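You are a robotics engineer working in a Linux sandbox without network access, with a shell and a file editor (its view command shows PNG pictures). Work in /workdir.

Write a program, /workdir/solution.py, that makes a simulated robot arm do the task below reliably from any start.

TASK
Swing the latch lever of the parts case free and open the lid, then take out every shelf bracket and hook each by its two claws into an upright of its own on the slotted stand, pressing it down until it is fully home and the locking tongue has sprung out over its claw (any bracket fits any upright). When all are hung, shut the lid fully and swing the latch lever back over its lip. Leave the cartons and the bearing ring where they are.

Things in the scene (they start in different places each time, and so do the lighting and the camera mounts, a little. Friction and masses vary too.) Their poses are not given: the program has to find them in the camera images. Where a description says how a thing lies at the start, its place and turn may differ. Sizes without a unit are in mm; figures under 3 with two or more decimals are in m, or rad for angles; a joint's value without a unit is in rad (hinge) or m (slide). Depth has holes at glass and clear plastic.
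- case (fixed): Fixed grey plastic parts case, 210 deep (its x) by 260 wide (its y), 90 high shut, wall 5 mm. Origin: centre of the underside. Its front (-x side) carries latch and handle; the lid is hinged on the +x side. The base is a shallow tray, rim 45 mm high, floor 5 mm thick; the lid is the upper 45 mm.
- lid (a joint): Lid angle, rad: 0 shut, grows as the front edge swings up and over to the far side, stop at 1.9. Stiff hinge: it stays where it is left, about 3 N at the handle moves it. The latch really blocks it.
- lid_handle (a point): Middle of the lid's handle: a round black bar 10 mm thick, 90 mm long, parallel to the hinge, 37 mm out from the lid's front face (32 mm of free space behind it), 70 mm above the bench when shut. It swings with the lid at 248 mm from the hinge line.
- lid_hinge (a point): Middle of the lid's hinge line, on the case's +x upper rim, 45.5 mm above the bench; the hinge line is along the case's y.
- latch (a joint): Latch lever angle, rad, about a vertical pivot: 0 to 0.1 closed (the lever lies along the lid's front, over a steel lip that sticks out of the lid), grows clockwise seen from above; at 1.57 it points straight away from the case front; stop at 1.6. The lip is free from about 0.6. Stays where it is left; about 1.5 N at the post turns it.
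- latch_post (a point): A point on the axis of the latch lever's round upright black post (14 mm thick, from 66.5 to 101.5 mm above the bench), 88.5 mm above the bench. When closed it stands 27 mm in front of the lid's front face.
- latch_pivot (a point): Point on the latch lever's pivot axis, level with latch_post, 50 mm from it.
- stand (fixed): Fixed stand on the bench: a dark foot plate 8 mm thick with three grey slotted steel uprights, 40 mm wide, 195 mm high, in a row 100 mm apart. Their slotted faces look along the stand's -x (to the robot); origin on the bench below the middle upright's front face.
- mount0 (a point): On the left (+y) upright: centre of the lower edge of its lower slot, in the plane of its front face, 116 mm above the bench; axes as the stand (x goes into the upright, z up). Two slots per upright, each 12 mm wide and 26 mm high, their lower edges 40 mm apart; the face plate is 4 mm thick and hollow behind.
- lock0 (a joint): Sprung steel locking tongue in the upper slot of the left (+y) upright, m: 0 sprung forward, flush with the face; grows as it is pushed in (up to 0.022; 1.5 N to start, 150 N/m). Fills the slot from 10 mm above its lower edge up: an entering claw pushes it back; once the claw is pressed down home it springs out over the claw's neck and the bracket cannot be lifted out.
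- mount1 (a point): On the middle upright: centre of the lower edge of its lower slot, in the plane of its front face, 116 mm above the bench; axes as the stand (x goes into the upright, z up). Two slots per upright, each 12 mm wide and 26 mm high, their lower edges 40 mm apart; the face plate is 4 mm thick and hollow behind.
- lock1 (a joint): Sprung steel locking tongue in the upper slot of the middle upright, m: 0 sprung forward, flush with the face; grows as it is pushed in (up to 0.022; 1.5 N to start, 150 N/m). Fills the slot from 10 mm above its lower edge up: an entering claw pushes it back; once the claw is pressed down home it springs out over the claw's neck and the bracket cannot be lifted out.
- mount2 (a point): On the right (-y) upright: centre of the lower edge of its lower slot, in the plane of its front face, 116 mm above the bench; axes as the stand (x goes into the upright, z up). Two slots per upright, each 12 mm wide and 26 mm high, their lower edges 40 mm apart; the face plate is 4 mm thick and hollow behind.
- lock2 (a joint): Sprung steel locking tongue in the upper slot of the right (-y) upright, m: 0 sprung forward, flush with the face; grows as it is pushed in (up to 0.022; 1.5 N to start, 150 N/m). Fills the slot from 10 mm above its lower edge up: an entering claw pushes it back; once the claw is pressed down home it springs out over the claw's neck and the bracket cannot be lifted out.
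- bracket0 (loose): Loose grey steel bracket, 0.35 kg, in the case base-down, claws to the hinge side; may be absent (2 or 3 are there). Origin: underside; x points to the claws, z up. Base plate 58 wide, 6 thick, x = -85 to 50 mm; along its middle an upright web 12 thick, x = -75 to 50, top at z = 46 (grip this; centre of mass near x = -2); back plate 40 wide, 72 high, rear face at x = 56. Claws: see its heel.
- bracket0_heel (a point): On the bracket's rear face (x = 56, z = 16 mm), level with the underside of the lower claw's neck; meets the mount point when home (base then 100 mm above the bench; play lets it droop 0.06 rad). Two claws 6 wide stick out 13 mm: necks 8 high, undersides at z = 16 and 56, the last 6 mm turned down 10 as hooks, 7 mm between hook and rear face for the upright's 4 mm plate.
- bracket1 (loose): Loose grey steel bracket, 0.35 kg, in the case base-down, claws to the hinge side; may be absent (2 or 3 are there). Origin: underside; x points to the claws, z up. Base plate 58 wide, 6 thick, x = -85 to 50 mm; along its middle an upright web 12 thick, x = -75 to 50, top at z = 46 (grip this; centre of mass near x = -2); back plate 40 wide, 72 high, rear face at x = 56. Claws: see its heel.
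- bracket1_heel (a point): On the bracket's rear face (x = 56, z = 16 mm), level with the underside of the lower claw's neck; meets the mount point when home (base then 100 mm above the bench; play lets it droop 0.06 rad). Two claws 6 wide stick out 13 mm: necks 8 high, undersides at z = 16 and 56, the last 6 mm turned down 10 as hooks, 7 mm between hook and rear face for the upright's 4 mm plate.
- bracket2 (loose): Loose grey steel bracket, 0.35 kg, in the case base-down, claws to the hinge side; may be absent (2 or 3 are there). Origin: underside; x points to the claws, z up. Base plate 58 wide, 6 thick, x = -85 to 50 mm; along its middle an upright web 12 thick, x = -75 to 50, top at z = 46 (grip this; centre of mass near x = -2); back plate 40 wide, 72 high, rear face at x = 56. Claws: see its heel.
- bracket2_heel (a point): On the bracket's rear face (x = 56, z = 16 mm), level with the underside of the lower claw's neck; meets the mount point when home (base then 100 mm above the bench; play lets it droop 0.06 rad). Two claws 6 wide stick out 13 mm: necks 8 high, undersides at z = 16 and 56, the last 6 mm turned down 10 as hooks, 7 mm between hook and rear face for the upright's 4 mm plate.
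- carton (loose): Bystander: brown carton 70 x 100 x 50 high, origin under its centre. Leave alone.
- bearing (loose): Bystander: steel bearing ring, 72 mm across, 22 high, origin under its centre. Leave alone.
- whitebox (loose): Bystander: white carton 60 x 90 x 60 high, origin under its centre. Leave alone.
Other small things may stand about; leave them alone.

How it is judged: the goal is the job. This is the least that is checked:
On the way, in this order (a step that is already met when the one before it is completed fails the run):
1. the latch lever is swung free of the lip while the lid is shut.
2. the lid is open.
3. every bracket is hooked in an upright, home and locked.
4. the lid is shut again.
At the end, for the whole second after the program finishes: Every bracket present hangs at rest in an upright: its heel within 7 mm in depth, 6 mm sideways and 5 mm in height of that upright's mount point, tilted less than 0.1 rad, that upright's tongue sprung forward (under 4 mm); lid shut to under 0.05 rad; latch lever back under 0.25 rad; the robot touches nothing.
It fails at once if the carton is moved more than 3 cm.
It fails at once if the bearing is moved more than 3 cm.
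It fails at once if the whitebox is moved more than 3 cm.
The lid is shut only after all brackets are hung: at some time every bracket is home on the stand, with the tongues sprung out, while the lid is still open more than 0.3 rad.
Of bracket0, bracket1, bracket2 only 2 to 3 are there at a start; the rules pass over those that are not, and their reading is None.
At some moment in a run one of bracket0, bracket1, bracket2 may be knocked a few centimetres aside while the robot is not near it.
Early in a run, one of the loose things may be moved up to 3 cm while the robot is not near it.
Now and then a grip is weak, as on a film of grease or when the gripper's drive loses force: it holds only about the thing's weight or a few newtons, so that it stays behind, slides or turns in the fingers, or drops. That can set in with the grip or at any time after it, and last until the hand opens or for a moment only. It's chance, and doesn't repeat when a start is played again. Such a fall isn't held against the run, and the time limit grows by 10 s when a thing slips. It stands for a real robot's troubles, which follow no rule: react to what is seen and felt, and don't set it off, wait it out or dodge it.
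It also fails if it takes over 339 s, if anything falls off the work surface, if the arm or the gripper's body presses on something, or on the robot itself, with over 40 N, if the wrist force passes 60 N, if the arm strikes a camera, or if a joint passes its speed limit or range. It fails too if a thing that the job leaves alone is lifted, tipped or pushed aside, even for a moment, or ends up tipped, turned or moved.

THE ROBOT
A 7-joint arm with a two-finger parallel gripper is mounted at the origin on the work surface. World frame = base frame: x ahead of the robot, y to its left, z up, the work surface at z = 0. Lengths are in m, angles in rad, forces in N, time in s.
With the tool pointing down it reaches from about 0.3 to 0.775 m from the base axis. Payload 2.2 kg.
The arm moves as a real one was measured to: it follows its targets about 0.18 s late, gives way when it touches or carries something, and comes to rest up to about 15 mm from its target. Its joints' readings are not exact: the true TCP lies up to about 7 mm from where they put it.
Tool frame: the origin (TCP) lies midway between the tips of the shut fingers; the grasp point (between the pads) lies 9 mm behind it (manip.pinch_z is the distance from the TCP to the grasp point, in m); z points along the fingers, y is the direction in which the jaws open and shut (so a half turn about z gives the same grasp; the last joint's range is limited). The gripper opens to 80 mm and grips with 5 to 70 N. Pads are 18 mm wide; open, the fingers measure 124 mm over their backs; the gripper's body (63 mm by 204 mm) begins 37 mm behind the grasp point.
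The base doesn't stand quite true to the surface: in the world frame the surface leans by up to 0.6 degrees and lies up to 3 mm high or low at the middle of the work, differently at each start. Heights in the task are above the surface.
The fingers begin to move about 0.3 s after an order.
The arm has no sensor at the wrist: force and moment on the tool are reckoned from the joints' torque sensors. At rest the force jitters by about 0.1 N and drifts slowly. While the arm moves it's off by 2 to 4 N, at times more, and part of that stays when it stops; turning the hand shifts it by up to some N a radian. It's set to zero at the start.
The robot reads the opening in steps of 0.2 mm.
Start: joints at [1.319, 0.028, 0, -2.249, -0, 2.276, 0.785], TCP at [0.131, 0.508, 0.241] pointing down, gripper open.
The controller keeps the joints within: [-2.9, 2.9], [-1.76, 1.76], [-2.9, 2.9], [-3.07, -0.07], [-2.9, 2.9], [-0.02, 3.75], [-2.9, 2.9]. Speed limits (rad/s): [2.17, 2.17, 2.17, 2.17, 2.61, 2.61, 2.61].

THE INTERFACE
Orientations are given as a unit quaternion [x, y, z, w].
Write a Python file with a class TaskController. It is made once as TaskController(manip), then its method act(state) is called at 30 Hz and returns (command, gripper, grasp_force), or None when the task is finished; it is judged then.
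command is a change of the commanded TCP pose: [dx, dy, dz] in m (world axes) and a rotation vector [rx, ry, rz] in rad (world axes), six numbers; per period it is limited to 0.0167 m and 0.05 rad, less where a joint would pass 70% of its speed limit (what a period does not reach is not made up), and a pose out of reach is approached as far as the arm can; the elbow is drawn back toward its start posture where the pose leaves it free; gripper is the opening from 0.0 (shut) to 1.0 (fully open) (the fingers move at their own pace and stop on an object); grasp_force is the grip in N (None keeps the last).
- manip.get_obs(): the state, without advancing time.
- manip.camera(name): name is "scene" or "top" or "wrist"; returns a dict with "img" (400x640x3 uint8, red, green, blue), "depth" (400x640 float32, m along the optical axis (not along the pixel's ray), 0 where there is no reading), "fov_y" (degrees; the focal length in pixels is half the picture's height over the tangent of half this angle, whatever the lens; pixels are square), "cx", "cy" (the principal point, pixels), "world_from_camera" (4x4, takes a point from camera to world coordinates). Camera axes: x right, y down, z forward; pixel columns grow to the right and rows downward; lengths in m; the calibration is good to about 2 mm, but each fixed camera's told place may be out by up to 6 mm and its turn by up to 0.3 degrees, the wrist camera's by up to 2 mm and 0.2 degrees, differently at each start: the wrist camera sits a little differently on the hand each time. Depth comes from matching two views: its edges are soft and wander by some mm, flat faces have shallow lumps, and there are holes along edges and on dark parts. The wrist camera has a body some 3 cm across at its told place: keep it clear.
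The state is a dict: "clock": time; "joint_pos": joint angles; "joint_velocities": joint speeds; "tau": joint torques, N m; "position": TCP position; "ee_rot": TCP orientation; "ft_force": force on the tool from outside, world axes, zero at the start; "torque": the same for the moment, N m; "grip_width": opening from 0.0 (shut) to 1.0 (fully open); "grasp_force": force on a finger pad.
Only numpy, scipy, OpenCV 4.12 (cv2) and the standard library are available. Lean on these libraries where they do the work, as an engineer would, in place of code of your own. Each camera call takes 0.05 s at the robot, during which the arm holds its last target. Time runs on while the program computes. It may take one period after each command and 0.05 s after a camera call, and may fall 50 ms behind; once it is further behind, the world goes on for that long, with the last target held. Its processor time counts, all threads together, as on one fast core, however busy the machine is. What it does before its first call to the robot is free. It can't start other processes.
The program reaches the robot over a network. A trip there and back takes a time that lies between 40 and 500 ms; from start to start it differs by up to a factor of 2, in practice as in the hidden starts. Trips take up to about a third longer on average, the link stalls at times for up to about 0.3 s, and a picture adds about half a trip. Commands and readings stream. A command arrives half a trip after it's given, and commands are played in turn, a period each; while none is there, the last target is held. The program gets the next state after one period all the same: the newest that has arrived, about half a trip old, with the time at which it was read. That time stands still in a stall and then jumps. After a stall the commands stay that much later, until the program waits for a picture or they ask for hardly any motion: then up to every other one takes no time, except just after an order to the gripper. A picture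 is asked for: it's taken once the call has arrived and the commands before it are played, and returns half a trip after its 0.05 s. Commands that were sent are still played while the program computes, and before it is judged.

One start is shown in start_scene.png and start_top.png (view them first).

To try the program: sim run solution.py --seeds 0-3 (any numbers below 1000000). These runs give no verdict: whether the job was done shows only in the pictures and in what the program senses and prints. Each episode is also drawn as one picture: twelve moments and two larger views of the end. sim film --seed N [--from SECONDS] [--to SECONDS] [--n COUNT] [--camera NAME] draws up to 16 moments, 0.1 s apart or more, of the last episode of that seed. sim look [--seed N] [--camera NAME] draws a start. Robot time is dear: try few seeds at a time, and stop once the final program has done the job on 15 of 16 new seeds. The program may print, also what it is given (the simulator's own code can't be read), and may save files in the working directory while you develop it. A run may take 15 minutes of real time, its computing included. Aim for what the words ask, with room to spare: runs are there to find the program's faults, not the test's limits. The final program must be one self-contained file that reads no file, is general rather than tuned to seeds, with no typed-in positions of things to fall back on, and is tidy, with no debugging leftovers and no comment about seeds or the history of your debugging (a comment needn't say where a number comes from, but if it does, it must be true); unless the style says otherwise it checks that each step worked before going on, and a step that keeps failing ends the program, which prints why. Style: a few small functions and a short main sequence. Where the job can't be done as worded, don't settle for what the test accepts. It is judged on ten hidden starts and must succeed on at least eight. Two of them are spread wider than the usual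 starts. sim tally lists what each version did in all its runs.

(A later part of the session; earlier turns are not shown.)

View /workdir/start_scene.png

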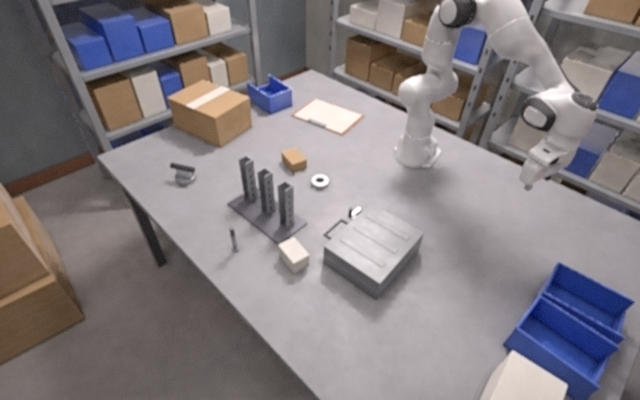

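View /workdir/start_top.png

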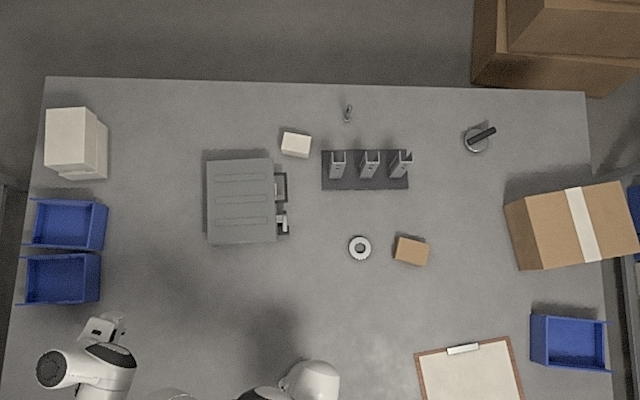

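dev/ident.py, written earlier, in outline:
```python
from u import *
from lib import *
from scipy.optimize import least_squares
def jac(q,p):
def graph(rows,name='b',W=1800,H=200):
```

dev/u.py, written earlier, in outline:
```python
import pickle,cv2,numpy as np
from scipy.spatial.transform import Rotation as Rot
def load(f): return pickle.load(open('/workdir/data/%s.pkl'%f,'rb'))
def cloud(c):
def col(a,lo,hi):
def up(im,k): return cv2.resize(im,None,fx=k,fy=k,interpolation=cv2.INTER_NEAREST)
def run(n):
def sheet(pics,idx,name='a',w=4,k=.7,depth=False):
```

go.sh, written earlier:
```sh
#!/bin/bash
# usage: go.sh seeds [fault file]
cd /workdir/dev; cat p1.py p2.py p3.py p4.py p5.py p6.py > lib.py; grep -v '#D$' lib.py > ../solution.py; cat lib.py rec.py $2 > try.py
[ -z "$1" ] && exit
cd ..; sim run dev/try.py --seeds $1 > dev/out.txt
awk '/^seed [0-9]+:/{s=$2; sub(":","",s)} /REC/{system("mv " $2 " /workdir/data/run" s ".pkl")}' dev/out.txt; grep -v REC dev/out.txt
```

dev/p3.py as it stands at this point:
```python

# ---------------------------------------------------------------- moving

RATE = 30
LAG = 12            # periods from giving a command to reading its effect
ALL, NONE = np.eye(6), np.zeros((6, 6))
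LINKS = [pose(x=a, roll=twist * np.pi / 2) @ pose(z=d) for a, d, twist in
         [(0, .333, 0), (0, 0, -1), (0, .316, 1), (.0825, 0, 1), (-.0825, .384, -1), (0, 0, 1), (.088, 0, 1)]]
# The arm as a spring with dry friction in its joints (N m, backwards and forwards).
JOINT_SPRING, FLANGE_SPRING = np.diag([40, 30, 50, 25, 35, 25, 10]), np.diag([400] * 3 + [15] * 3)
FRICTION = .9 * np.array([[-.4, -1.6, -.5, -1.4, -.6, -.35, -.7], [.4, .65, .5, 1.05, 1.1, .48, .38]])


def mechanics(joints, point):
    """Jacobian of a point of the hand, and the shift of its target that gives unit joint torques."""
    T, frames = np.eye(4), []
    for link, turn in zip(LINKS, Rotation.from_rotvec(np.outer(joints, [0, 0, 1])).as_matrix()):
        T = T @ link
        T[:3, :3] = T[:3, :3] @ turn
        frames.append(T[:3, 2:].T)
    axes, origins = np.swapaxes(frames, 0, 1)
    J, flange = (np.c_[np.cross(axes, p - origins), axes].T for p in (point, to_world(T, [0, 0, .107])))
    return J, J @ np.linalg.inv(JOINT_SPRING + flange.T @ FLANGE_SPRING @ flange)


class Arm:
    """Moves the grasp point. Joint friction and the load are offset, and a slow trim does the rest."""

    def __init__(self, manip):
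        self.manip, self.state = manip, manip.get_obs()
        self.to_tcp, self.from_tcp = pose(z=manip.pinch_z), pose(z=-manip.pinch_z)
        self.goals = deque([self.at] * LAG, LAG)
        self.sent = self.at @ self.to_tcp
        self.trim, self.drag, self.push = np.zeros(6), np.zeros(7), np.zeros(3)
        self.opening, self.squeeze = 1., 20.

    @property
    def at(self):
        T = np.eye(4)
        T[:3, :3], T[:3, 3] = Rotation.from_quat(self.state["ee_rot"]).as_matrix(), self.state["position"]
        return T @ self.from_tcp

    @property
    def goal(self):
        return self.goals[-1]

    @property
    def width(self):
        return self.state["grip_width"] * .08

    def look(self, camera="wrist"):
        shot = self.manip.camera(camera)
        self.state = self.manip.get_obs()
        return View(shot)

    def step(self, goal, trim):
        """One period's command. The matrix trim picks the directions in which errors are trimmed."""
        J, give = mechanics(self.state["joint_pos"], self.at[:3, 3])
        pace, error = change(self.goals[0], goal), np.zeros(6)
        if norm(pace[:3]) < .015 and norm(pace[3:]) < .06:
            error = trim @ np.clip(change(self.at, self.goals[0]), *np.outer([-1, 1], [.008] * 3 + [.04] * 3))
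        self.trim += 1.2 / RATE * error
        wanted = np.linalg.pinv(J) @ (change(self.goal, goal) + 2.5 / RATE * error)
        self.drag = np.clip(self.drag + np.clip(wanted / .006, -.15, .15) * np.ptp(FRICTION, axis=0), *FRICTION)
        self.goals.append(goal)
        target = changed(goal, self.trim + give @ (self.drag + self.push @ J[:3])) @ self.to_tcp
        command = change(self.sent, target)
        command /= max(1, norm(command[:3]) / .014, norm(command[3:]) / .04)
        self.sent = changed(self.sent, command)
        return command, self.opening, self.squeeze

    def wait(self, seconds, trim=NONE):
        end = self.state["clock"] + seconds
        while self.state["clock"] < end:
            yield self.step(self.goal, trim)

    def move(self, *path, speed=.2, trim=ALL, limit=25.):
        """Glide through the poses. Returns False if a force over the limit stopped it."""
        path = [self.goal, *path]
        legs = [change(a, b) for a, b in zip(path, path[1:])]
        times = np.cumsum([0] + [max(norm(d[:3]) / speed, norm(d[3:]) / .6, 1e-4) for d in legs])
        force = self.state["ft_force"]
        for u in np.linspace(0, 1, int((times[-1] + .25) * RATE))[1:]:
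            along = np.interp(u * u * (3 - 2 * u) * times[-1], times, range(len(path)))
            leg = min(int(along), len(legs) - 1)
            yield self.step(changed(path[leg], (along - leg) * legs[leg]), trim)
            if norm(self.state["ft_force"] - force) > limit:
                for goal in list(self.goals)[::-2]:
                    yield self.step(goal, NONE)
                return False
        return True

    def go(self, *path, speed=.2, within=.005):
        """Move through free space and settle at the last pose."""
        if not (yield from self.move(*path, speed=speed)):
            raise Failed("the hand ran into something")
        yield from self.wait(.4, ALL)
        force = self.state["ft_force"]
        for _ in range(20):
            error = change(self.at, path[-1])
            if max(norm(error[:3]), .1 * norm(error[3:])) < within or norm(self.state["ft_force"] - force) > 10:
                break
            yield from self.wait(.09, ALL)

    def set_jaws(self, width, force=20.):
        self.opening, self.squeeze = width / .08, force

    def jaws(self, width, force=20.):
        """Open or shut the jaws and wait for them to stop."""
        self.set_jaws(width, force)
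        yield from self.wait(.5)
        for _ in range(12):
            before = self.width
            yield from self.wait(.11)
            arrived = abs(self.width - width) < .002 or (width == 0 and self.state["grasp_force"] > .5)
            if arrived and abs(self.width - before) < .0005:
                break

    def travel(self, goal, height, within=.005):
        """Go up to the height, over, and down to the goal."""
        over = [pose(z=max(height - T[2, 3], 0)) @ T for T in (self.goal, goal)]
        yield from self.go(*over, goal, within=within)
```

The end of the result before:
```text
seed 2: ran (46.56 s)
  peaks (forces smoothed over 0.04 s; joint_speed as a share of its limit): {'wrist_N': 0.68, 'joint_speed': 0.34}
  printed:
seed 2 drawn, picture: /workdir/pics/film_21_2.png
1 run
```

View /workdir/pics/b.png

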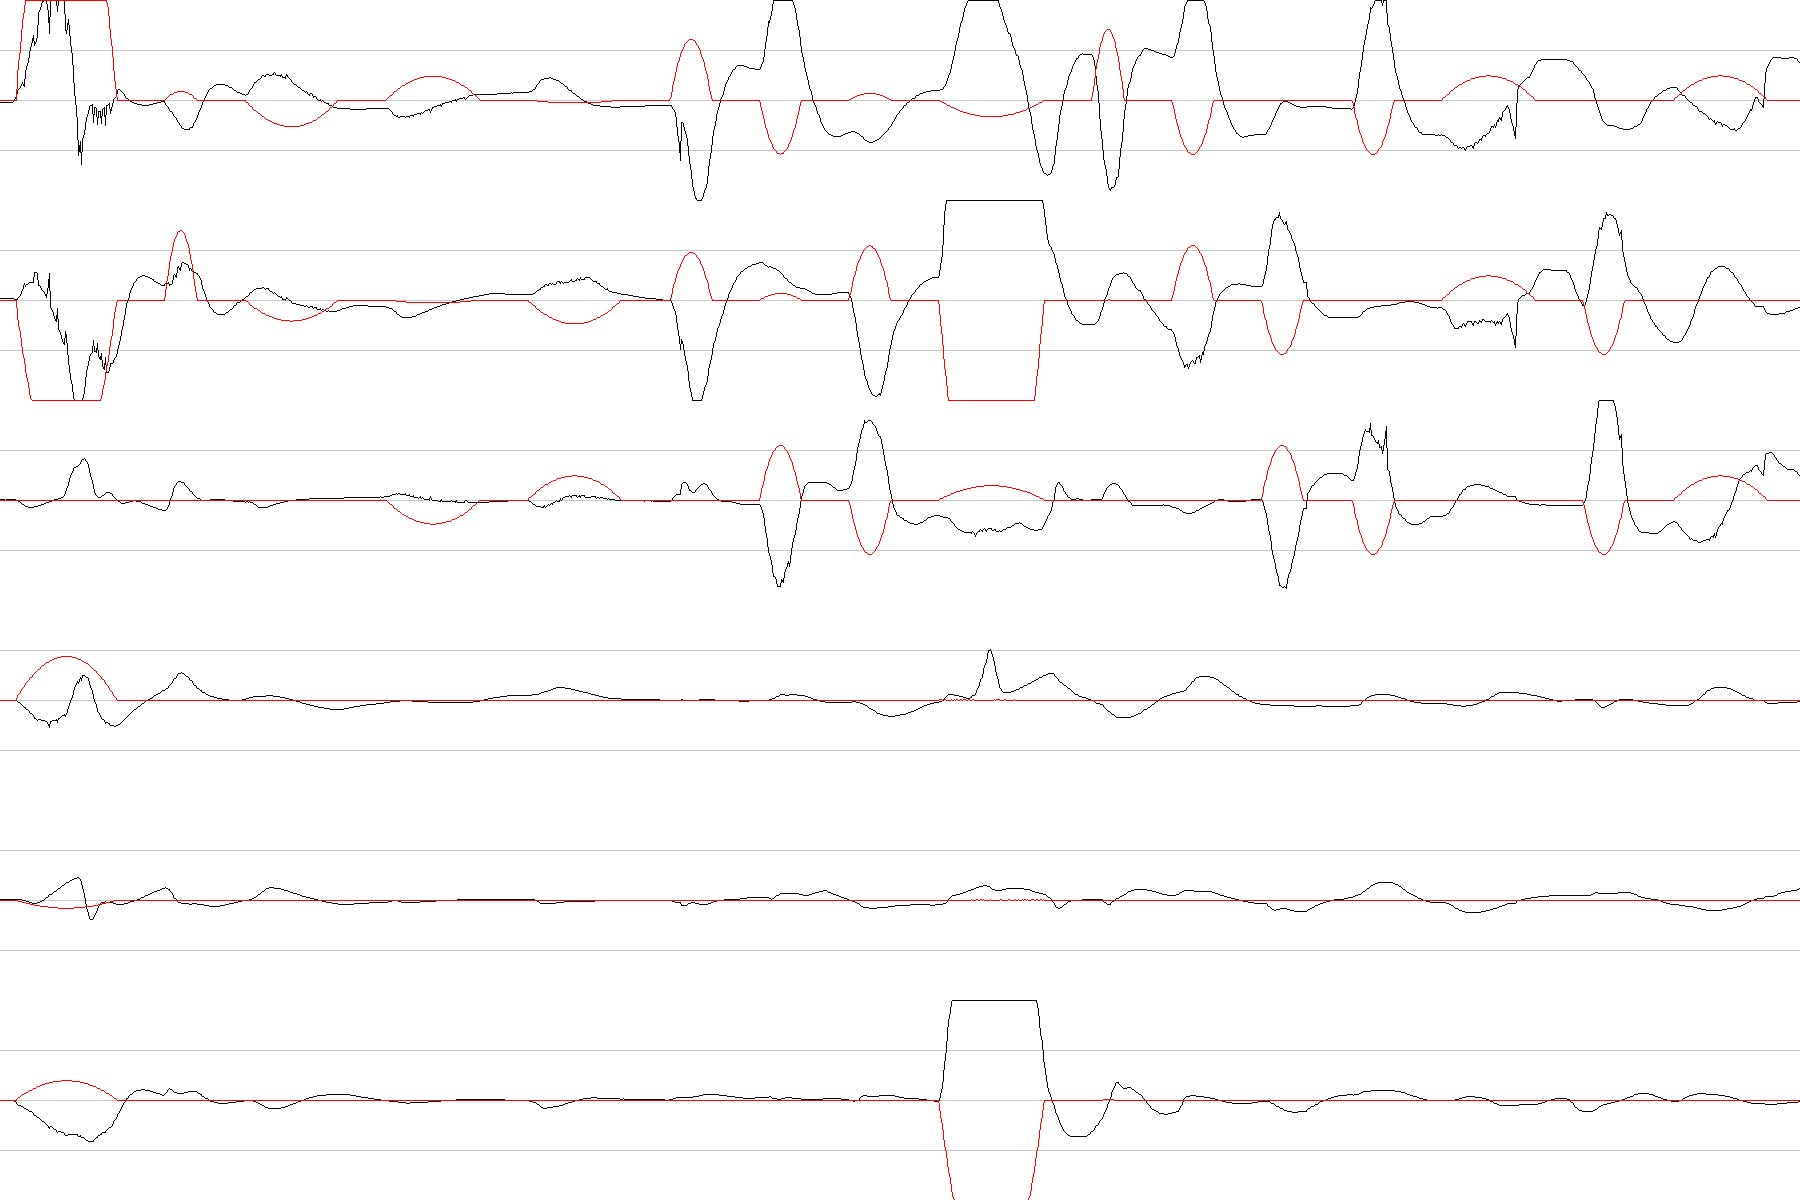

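```bash
cd /workdir/dev; python3 - <<'E'
s=open('p3.py').read()
s=s.replace("LAG = 12            # periods from giving a command to reading its effect","LAG = 10, 22        # least and most periods from giving a command to reading its effect")
s=s.replace("deque([self.at] * LAG, LAG)","deque([self.at] * LAG[1], LAG[1])")
s=s.replace('''        J, give = mechanics(self.state["joint_pos"], self.at[:3, 3])
        pace, error = change(self.goals[0], goal), np.zeros(6)
''','''        at, due = self.at, np.array(self.goals)[:-LAG[0]]
        due = due[norm((due - at) * [.1, .1, .1, 1], axis=(1, 2)).argmin()]
        J, give = mechanics(self.state["joint_pos"], at[:3, 3])
        pace, error = change(due, goal), np.zeros(6)
''').replace("change(self.at, self.goals[0])","change(at, due)").replace("< .015 and norm(pace[3:]) < .06","< .025 and norm(pace[3:]) < .08").replace("2.5 / RATE","1.2 / RATE")
s=s.replace("list(self.goals)[::-2]","list(self.goals)[:-LAG[0] - 2:-2]")
open('p3.py','w').write(s)
E
./go.sh 2 free.py; python3 -c "
from ident import *
_,L,_=run(2)
G=np.array([min((change(L[max(i-k,0)][1],L[i][2]) for k in range(10,22)),key=lambda e:norm(e*[1,1,1,.1,.1,.1])) for i in range(len(L))]);V=np.array([change(L[max(i-13,0)][1],L[max(i-12,0)][1]) for i in range(len(L))])
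graph([(.008 if a<3 else .04,G[:,a],V[:,a]*3) for a in range(3)])"; ./go.sh 0;  python3 -c "
from u import *
p,l,_=run(0);phases(l);sheet(p,range(len(p)))"
```

View /workdir/pics/b.png

View /workdir/pics/a.png

```text
seed 2: ran (46.56 s)
  peaks (forces smoothed over 0.04 s; joint_speed as a share of its limit): {'wrist_N': 0.75, 'joint_speed': 0.34}
  printed:
seed 2 drawn, picture: /workdir/pics/film_22_2.png
1 run
seed 0: ran (138.33 s, 0.65 s of it while the program computed)
  peaks (forces smoothed over 0.04 s; joint_speed as a share of its limit): {'wrist_N': 12.24, 'joint_speed': 0.41}
  printed:
    latch 0.02038416568729617 [0.5199 0.2705 0.0076] 5.4833
    latch 0.601681760457496 [0.5197 0.2701 0.0077] 16.1917
    latch 1.2117602193897903 [0.5199 0.2701 0.0077] 26.0583
    latch 1.2416814005818393 [0.5197 0.2702 0.0077] 36.8833
    latch 1.2555731450385257 [0.5198 0.2703 0.0077] 47.3583
    lid 0.6713608256329605 60.525
    lid 1.8129445213809827 71.6167
    lid 1.8717765781483529 88.5083
    lid 0.5212822894038953 100.2583
    lid 0.011511718436006776 108.2583
    latch 1.2751464147764175 [0.5204 0.2701 0.0077] 110.3417
    latch 0.3895252302712955 [0.5204 0.2701 0.0077] 121.1583
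    latch 0.10059247098846275 [0.5198 0.2702 0.0076] 129.1333
    latch 0.08427350603203063 [0.5202 0.2703 0.0076] 136.8667
seed 0 drawn, picture: /workdir/pics/film_23_0.png
1 run
   0.0  3.3                                          err [-0.2 -3.1 -0.6] rot 0.010 trim [1. 1. 0.] F [-2.1  0.6  1.9] dFmax 4.3 w 80.0
   3.4  1.7 swing_latch:338 view_front:329           err [-0.9  1.6  2.8] rot 0.011 trim [ 1.  1. -0.] F [-1.5  0.5 -0.2] dFmax 4.5 w 80.0
   5.1  2.2 swing_latch:345                          err [ 2.2  1.8 -1.3] rot 0.004 trim [ 1. -2.  1.] F [-2.2  0.9 -3.9] dFmax 3.9 w 33.9
   7.4  2.7 swing_latch:346                          err [0.9 0.5 1.1] rot 0.003 trim [ 0. -0. -1.] F [-1.6 -1.2 -1.9] dFmax 4.3 w 33.9
  10.2  1.0 swing_latch:347                          err [-0.5  1.1 -0.2] rot 0.002 trim [ 0. -0. -1.] F [-3.9 -0.9 -1.1] dFmax 9.3 w 13.8
  11.2  1.6 swing_latch:348                          err [12.2 10.5 -0.1] rot 0.007 trim [ 1. -1. -1.] F [ 0.7  4.6 -2.6] dFmax 8.2 w 13.8
  12.8  0.6 swing_latch:349                          err [ 6.9  4.4 -0.2] rot 0.003 trim [-0. -2. -0.] F [ 1.2  2.6 -2.9] dFmax 3.7 w 13.8
  13.4  1.0 swing_latch:350                          err [ 2.2 -2.9 -1. ] rot 0.006 trim [-0. -2. -0.] F [-1.9  0.7 -2.8] dFmax 4.1 w 33.9
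  14.4  1.4 swing_latch:338 view_front:329           err [ 0.8 -1.3  1. ] rot 0.021 trim [-1. -2. -1.] F [-0.9  1.9 -2. ] dFmax 3.8 w 33.9
  15.8  1.7 swing_latch:345                          err [-1.9 -0.2 -2.9] rot 0.010 trim [ 0. -1. -0.] F [-3.  -3.4 -5.1] dFmax 6.1 w 33.9
  17.6  1.4 swing_latch:346                          err [-1.  -0.9  0.3] rot 0.004 trim [ 0. -0.  1.] F [ 0.7 -1.8 -3.5] dFmax 5.9 w 33.9
  19.0  1.0 swing_latch:347                          err [-0.4  2.2  0.6] rot 0.004 trim [ 0. -0.  1.] F [-3.7  0.8 -1.9] dFmax 9.6 w 13.8
  20.0  1.6 swing_latch:348                          err [18.2  2.2  0.8] rot 0.009 trim [ 1. -3. -0.] F [ 3.1  2.2 -5.3] dFmax 8.0 w 13.8
  21.6  0.6 swing_latch:349                          err [ 8.8 -1.2  0.8] rot 0.007 trim [-2. -2. -1.] F [ 1.6  1.9 -2.8] dFmax 2.3 w 13.8
  22.2  1.0 swing_latch:350                          err [ 0.  -1.9 -1.4] rot 0.008 trim [-2. -2. -1.] F [-1.7 -0.9 -3.3] dFmax 5.2 w 33.9
  23.3  2.1 swing_latch:338 view_front:329           err [-0.7 -2.8  3.5] rot 0.005 trim [ 1. -0. -4.] F [-1.2  0.9 -1. ] dFmax 4.2 w 33.9
  25.5  2.5 swing_latch:345                          err [ 0.6  0.  -1.9] rot 0.003 trim [ 0. -1.  2.] F [-2.6  0.5 -3.4] dFmax 4.8 w 33.9
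  28.1  3.5 swing_latch:346                          err [ 2.8 -0.6  0.6] rot 0.002 trim [-0.  1. -1.] F [-1.3 -0.2 -2.3] dFmax 3.0 w 33.9
  31.6  1.1 swing_latch:347                          err [1.6 2.3 0. ] rot 0.004 trim [-0.  1. -1.] F [-2.  -1.9 -1.3] dFmax 3.7 w 13.8
  32.7  0.6 swing_latch:348                          err [13.   2.9  0.2] rot 0.004 trim [-1. -0. -1.] F [ 0.6 -0.3 -2.3] dFmax 3.3 w 13.8
  33.3  0.6 swing_latch:349                          err [6.1 1.1 0.2] rot 0.007 trim [-2. -1. -1.] F [ 2.1  1.5 -3.8] dFmax 3.6 w 13.8
  33.9  1.0 swing_latch:350                          err [-0.2 -1.1 -1.7] rot 0.007 trim [-2. -1. -1.] F [-0.3  0.6 -1.7] dFmax 4.8 w 33.9
  35.0  1.5 swing_latch:338 view_front:329           err [-2.5 -2.2  3.7] rot 0.008 trim [-1. -1. -3.] F [-3.3  1.6 -1.9] dFmax 4.6 w 33.9
  36.5  2.2 swing_latch:345                          err [-1.  -0.7 -2.1] rot 0.003 trim [ 0. -0.  3.] F [ 0.3 -0.8 -3.8] dFmax 6.3 w 33.9
  38.8  3.1 swing_latch:346                          err [ 1.3 -0.1  0. ] rot 0.002 trim [-1.  1. -1.] F [-1.1  1.8 -3.2] dFmax 5.7 w 33.9
  41.9  0.9 swing_latch:347                          err [-0.2  0.9 -0.8] rot 0.002 trim [-1.  1. -1.] F [-0.2  0.4 -2.4] dFmax 2.6 w 13.8
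  42.8  0.5 swing_latch:348                          err [10.1  1.3 -0.6] rot 0.003 trim [-1.  0. -0.] F [ 1.3  1.1 -4.4] dFmax 3.1 w 13.8
  43.4  0.5 swing_latch:349                          err [ 5.7  0.4 -0.6] rot 0.004 trim [-2. -1.  0.] F [ 1.5  0.9 -5.2] dFmax 1.6 w 13.8
  44.0  1.1 swing_latch:350                          err [ 0.  -0.2 -0.3] rot 0.003 trim [-2. -1.  0.] F [-0.  -1.4 -4.7] dFmax 3.9 w 33.9
  45.2  1.7 swing_latch:338 view_front:329           err [-1.7 -1.4  4.4] rot 0.007 trim [-0.  0. -3.] F [-1.   0.7  0.4] dFmax 5.5 w 33.9
  47.0  3.1 open_lid:401 lift_lid:366                err [2.  0.1 0.1] rot 0.007 trim [-0. -1. -1.] F [ 0.9  0.2 -0.6] dFmax 4.2 w 27.9
  50.1  1.8 open_lid:401 lift_lid:367                err [-1.7 -0.5  0.5] rot 0.001 trim [ 1. -0. -0.] F [-2.1 -0.8 -1.5] dFmax 4.3 w 27.9
  52.0  1.0 open_lid:401 lift_lid:368                err [-0.9  0.8  0.2] rot 0.005 trim [ 1. -0. -0.] F [-4.6 -1.5  2. ] dFmax 15.3 w 9.2
  53.0  2.4 open_lid:401 lift_lid:369                err [  0.  -12.7 -11.2] rot 0.074 trim [ 1. -0. -0.] F [ 1.1 -3.4 -8. ] dFmax 13.0 w 9.2
  55.5  0.3 open_lid:401 lift_lid:370                err [ 1.7 -4.8 -2.6] rot 0.020 trim [ 1. -0. -0.] F [-1.3 -6.2 -5.9] dFmax 3.4 w 9.2
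  55.8  0.9 open_lid:401 lift_lid:371                err [1.6 0.7 0.1] rot 0.011 trim [ 1. -0. -0.] F [-1.9 -1.7 -4.3] dFmax 5.3 w 27.9
  56.7  0.7 open_lid:401 lift_lid:372                err [ -2.9 -23.3 -26.2] rot 0.009 trim [ 0. -0. -1.] F [-1.  -1.6 -7.7] dFmax 3.5 w 27.9
  57.4  2.7 open_lid:404 view_lid:356                err [ 3.  -0.9 -1.2] rot 0.016 trim [-1.  0. -0.] F [ 0.7  0.3 -0.8] dFmax 9.5 w 27.9
  60.2  2.3 open_lid:403 push_lid:381                err [ 1.3  0.2 -5. ] rot 0.008 trim [-1. -1.  3.] F [-3.7  0.2  2.8] dFmax 6.0 w 0.5
  62.5  1.2 open_lid:403 push_lid:382                err [-2.3  0.5  2.6] rot 0.003 trim [-1. -1.  3.] F [-2.1 -0.5  1.9] dFmax 5.2 w 0.5
  63.8  4.2 open_lid:403 push_lid:383                err [ -4.5 -19.1  10.2] rot 0.015 trim [-1. -1.  3.] F [-4.8 -0.3  2.4] dFmax 4.7 w 0.5
  68.1  0.4 open_lid:403 push_lid:384                err [-1.1 -4.9  3.8] rot 0.014 trim [-1. -1.  3.] F [-2.  -1.1  1.9] dFmax 3.8 w 0.5
  68.5  0.8 open_lid:403 push_lid:385                err [  4.2  14.3 -32. ] rot 0.011 trim [-1.  0.  2.] F [-2.4 -0.   1.7] dFmax 2.3 w 0.5
  69.3  1.8 open_lid:404 view_lid:356                err [9.8 6.4 3.8] rot 0.006 trim [-2.  1.  1.] F [0.1 0.9 0.8] dFmax 4.9 w 0.5
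  71.1  1.7 hang_all:423                             err [-0.6  1.8 -2.7] rot 0.011 trim [-2.  1.  1.] F [-1.5  0.1  1.8] dFmax 3.7 w 62.3
  72.8  1.5 hang_all:425                             err [-5.3 -2.   1. ] rot 0.007 trim [-1.  1.  2.] F [0.  1.1 1.9] dFmax 3.3 w 80.0
  74.3  4.2 hang_all:427                             err [-0.6 -0.9  1.1] rot 0.006 trim [-0. -0.  1.] F [ 4.2 -5.7  0.4] dFmax 10.6 w 80.0
  78.6  2.1 hang_all:429                             err [ 0.3 -0.2 -0.6] rot 0.010 trim [ 2. -0.  1.] F [ 4.6 -5.9  1.1] dFmax 3.7 w 80.0
  80.8  2.6 hang_all:431                             err [-0.2  0.3  0.2] rot 0.010 trim [ 0. -3. -1.] F [ 6.3 -6.6  2.9] dFmax 4.0 w 80.0
  83.4  4.8 shut_lid:412 view_lid:356                err [-1.1 -0.4 -1.1] rot 0.006 trim [ 1. -2. -1.] F [-0.2  1.4  1.9] dFmax 10.6 w 80.0
  88.2  2.6 shut_lid:416 push_lid:381                err [-0.7 -4.3 -3.4] rot 0.005 trim [4. 1. 1.] F [-2.9  0.4  1.9] dFmax 3.9 w 0.5
  90.8  1.2 shut_lid:416 push_lid:382                err [2.6 0.3 0.3] rot 0.009 trim [1. 2. 1.] F [0.2 1.8 1.6] dFmax 3.5 w 0.5
  92.1  4.7 shut_lid:416 push_lid:383                err [ 3.4 14.7 17.4] rot 0.003 trim [1. 2. 1.] F [-0.8  1.5  2.2] dFmax 6.4 w 0.5
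  96.8  0.4 shut_lid:416 push_lid:384                err [1.6 5.1 4.4] rot 0.001 trim [1. 2. 1.] F [-0.3 -0.5  3.7] dFmax 5.0 w 0.5
  97.2  0.8 shut_lid:416 push_lid:385                err [  2.7  10.3 -38.1] rot 0.000 trim [-0.  1.  0.] F [0.2 1.5 3.5] dFmax 2.8 w 0.5
  98.0  1.6 shut_lid:412 view_lid:356                err [-5.2 -3.8  4.1] rot 0.012 trim [ 1.  1. -1.] F [-1.6  1.6  2.8] dFmax 4.8 w 0.5
  99.7  2.1 shut_lid:418 press_lid:392               err [-0.   1.  -2.4] rot 0.011 trim [5. 1. 2.] F [-1.4 -0.3 -2.5] dFmax 4.9 w 0.5
 101.9  2.3 shut_lid:418 press_lid:393               err [ 6.   7.3 14. ] rot 0.007 trim [5. 1. 2.] F [-0.5  2.8 -0.9] dFmax 5.1 w 0.5
 104.2  1.3 shut_lid:418 press_lid:394               err [5.1 1.9 5.7] rot 0.009 trim [5. 1. 2.] F [-3.8 -0.7  7.4] dFmax 11.3 w 0.5
 105.6  2.3 shut_lid:412 view_lid:356                err [ 0.7 -1.8  2.1] rot 0.009 trim [ 3.  1. -1.] F [-1.5 -0.8  2.4] dFmax 11.5 w 0.5
 107.9  2.0 swing_latch:338 view_front:329           err [1.  0.5 0.3] rot 0.002 trim [ 2.  1. -2.] F [-2.3  0.6 -0.3] dFmax 5.0 w 0.5
 110.0  2.0 swing_latch:345                          err [ 0.9  0.8 -3. ] rot 0.005 trim [ 0. -0.  2.] F [-2.6  1.7 -3.9] dFmax 5.0 w 33.9
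 112.0  2.8 swing_latch:346                          err [1.4 0.1 0.6] rot 0.005 trim [-0.  1. -1.] F [-1.   0.3 -2.7] dFmax 3.9 w 33.9
 114.9  0.9 swing_latch:347                          err [0.7 1.1 0. ] rot 0.003 trim [-0.  1. -1.] F [-0.1  0.7 -2.8] dFmax 2.5 w 13.8
 115.8  1.6 swing_latch:348                          err [-15.9 -15.3  -0.1] rot 0.011 trim [ 0.  0. -1.] F [-3.8 -4.9 -2.2] dFmax 6.7 w 13.8
 117.4  0.6 swing_latch:349                          err [-3.5 -4.  -0. ] rot 0.008 trim [ 2.  3. -1.] F [-1.7 -1.9 -1.3] dFmax 3.5 w 13.8
 118.0  1.1 swing_latch:350                          err [1.6 3.8 0.3] rot 0.008 trim [ 2.  3. -1.] F [-1.9 -0.  -2.2] dFmax 4.0 w 33.9
 119.2  1.4 swing_latch:338 view_front:329           err [ 3.6  3.6 -0.5] rot 0.025 trim [ 1.  1. -1.] F [-2.1 -0.9 -0.7] dFmax 4.3 w 33.9
 120.6  1.7 swing_latch:345                          err [-2.6  0.7 -0.2] rot 0.022 trim [ 1.  0. -1.] F [-2.2  0.1 -5.5] dFmax 5.8 w 33.9
 122.3  1.5 swing_latch:346                          err [-0.6 -1.3 -0.3] rot 0.003 trim [1. 0. 0.] F [-0.3  1.2 -2.4] dFmax 3.0 w 33.9
 123.8  0.9 swing_latch:347                          err [-0.8  2.7  0.1] rot 0.007 trim [1. 0. 0.] F [-5.4  1.6 -1.8] dFmax 12.7 w 13.8
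 124.7  0.8 swing_latch:348                          err [ -7.4 -14.4   0.2] rot 0.009 trim [ 2. -2.  0.] F [-2.6 -1.9 -2.5] dFmax 4.1 w 13.8
 125.6  0.5 swing_latch:349                          err [-3.2 -6.7  0.2] rot 0.009 trim [ 3. -1.  0.] F [-6.1 -4.4 -3.7] dFmax 5.0 w 13.8
 126.2  1.0 swing_latch:350                          err [ 2.5 -0.8  0.9] rot 0.009 trim [ 3. -1.  0.] F [-3.   0.1 -2.7] dFmax 6.2 w 33.9
 127.2  1.5 swing_latch:338 view_front:329           err [ 4.  -2.2  0.6] rot 0.004 trim [-1. -1. -1.] F [-0.6  1.4 -2.2] dFmax 4.8 w 33.9
 128.8  1.7 swing_latch:345                          err [-1.   1.3 -2.4] rot 0.010 trim [ 1. -1.  0.] F [-2.9  0.7 -2.5] dFmax 3.2 w 33.9
 130.5  1.5 swing_latch:346                          err [-0.2 -1.2  0.8] rot 0.002 trim [ 1. -0.  1.] F [-1.5 -0.5 -3.3] dFmax 4.2 w 33.9
 132.0  0.9 swing_latch:347                          err [-0.6  1.4  1.4] rot 0.007 trim [ 1. -0.  1.] F [-5.1  0.8 -1.9] dFmax 16.1 w 13.8
 132.9  0.3 swing_latch:348                          err [-1.8 -3.4  1.4] rot 0.008 trim [ 1. -1.  0.] F [-5.3  0.3 -1.5] dFmax 0.5 w 13.8
 133.3  0.6 swing_latch:349                          err [-1.8 -3.4  1.4] rot 0.003 trim [ 2. -1. -1.] F [-4.1 -1.9 -1.8] dFmax 2.5 w 13.8
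 133.9  1.1 swing_latch:350                          err [ 1.3 -0.1  0. ] rot 0.005 trim [ 2. -1. -1.] F [-1.4 -0.2 -4.4] dFmax 5.1 w 33.9
 135.0  1.4 swing_latch:338 view_front:329           err [ 4.9  0.7 -0.6] rot 0.028 trim [ 0. -1. -1.] F [-2.4  1.5 -1.7] dFmax 4.2 w 33.9
 136.4  0.0                                          err [ 1.7 -0.  -1.3] rot 0.002 trim [ 0. -1. -1.] F [-2.1  0.2 -2. ] dFmax 0.0 w 33.9
```

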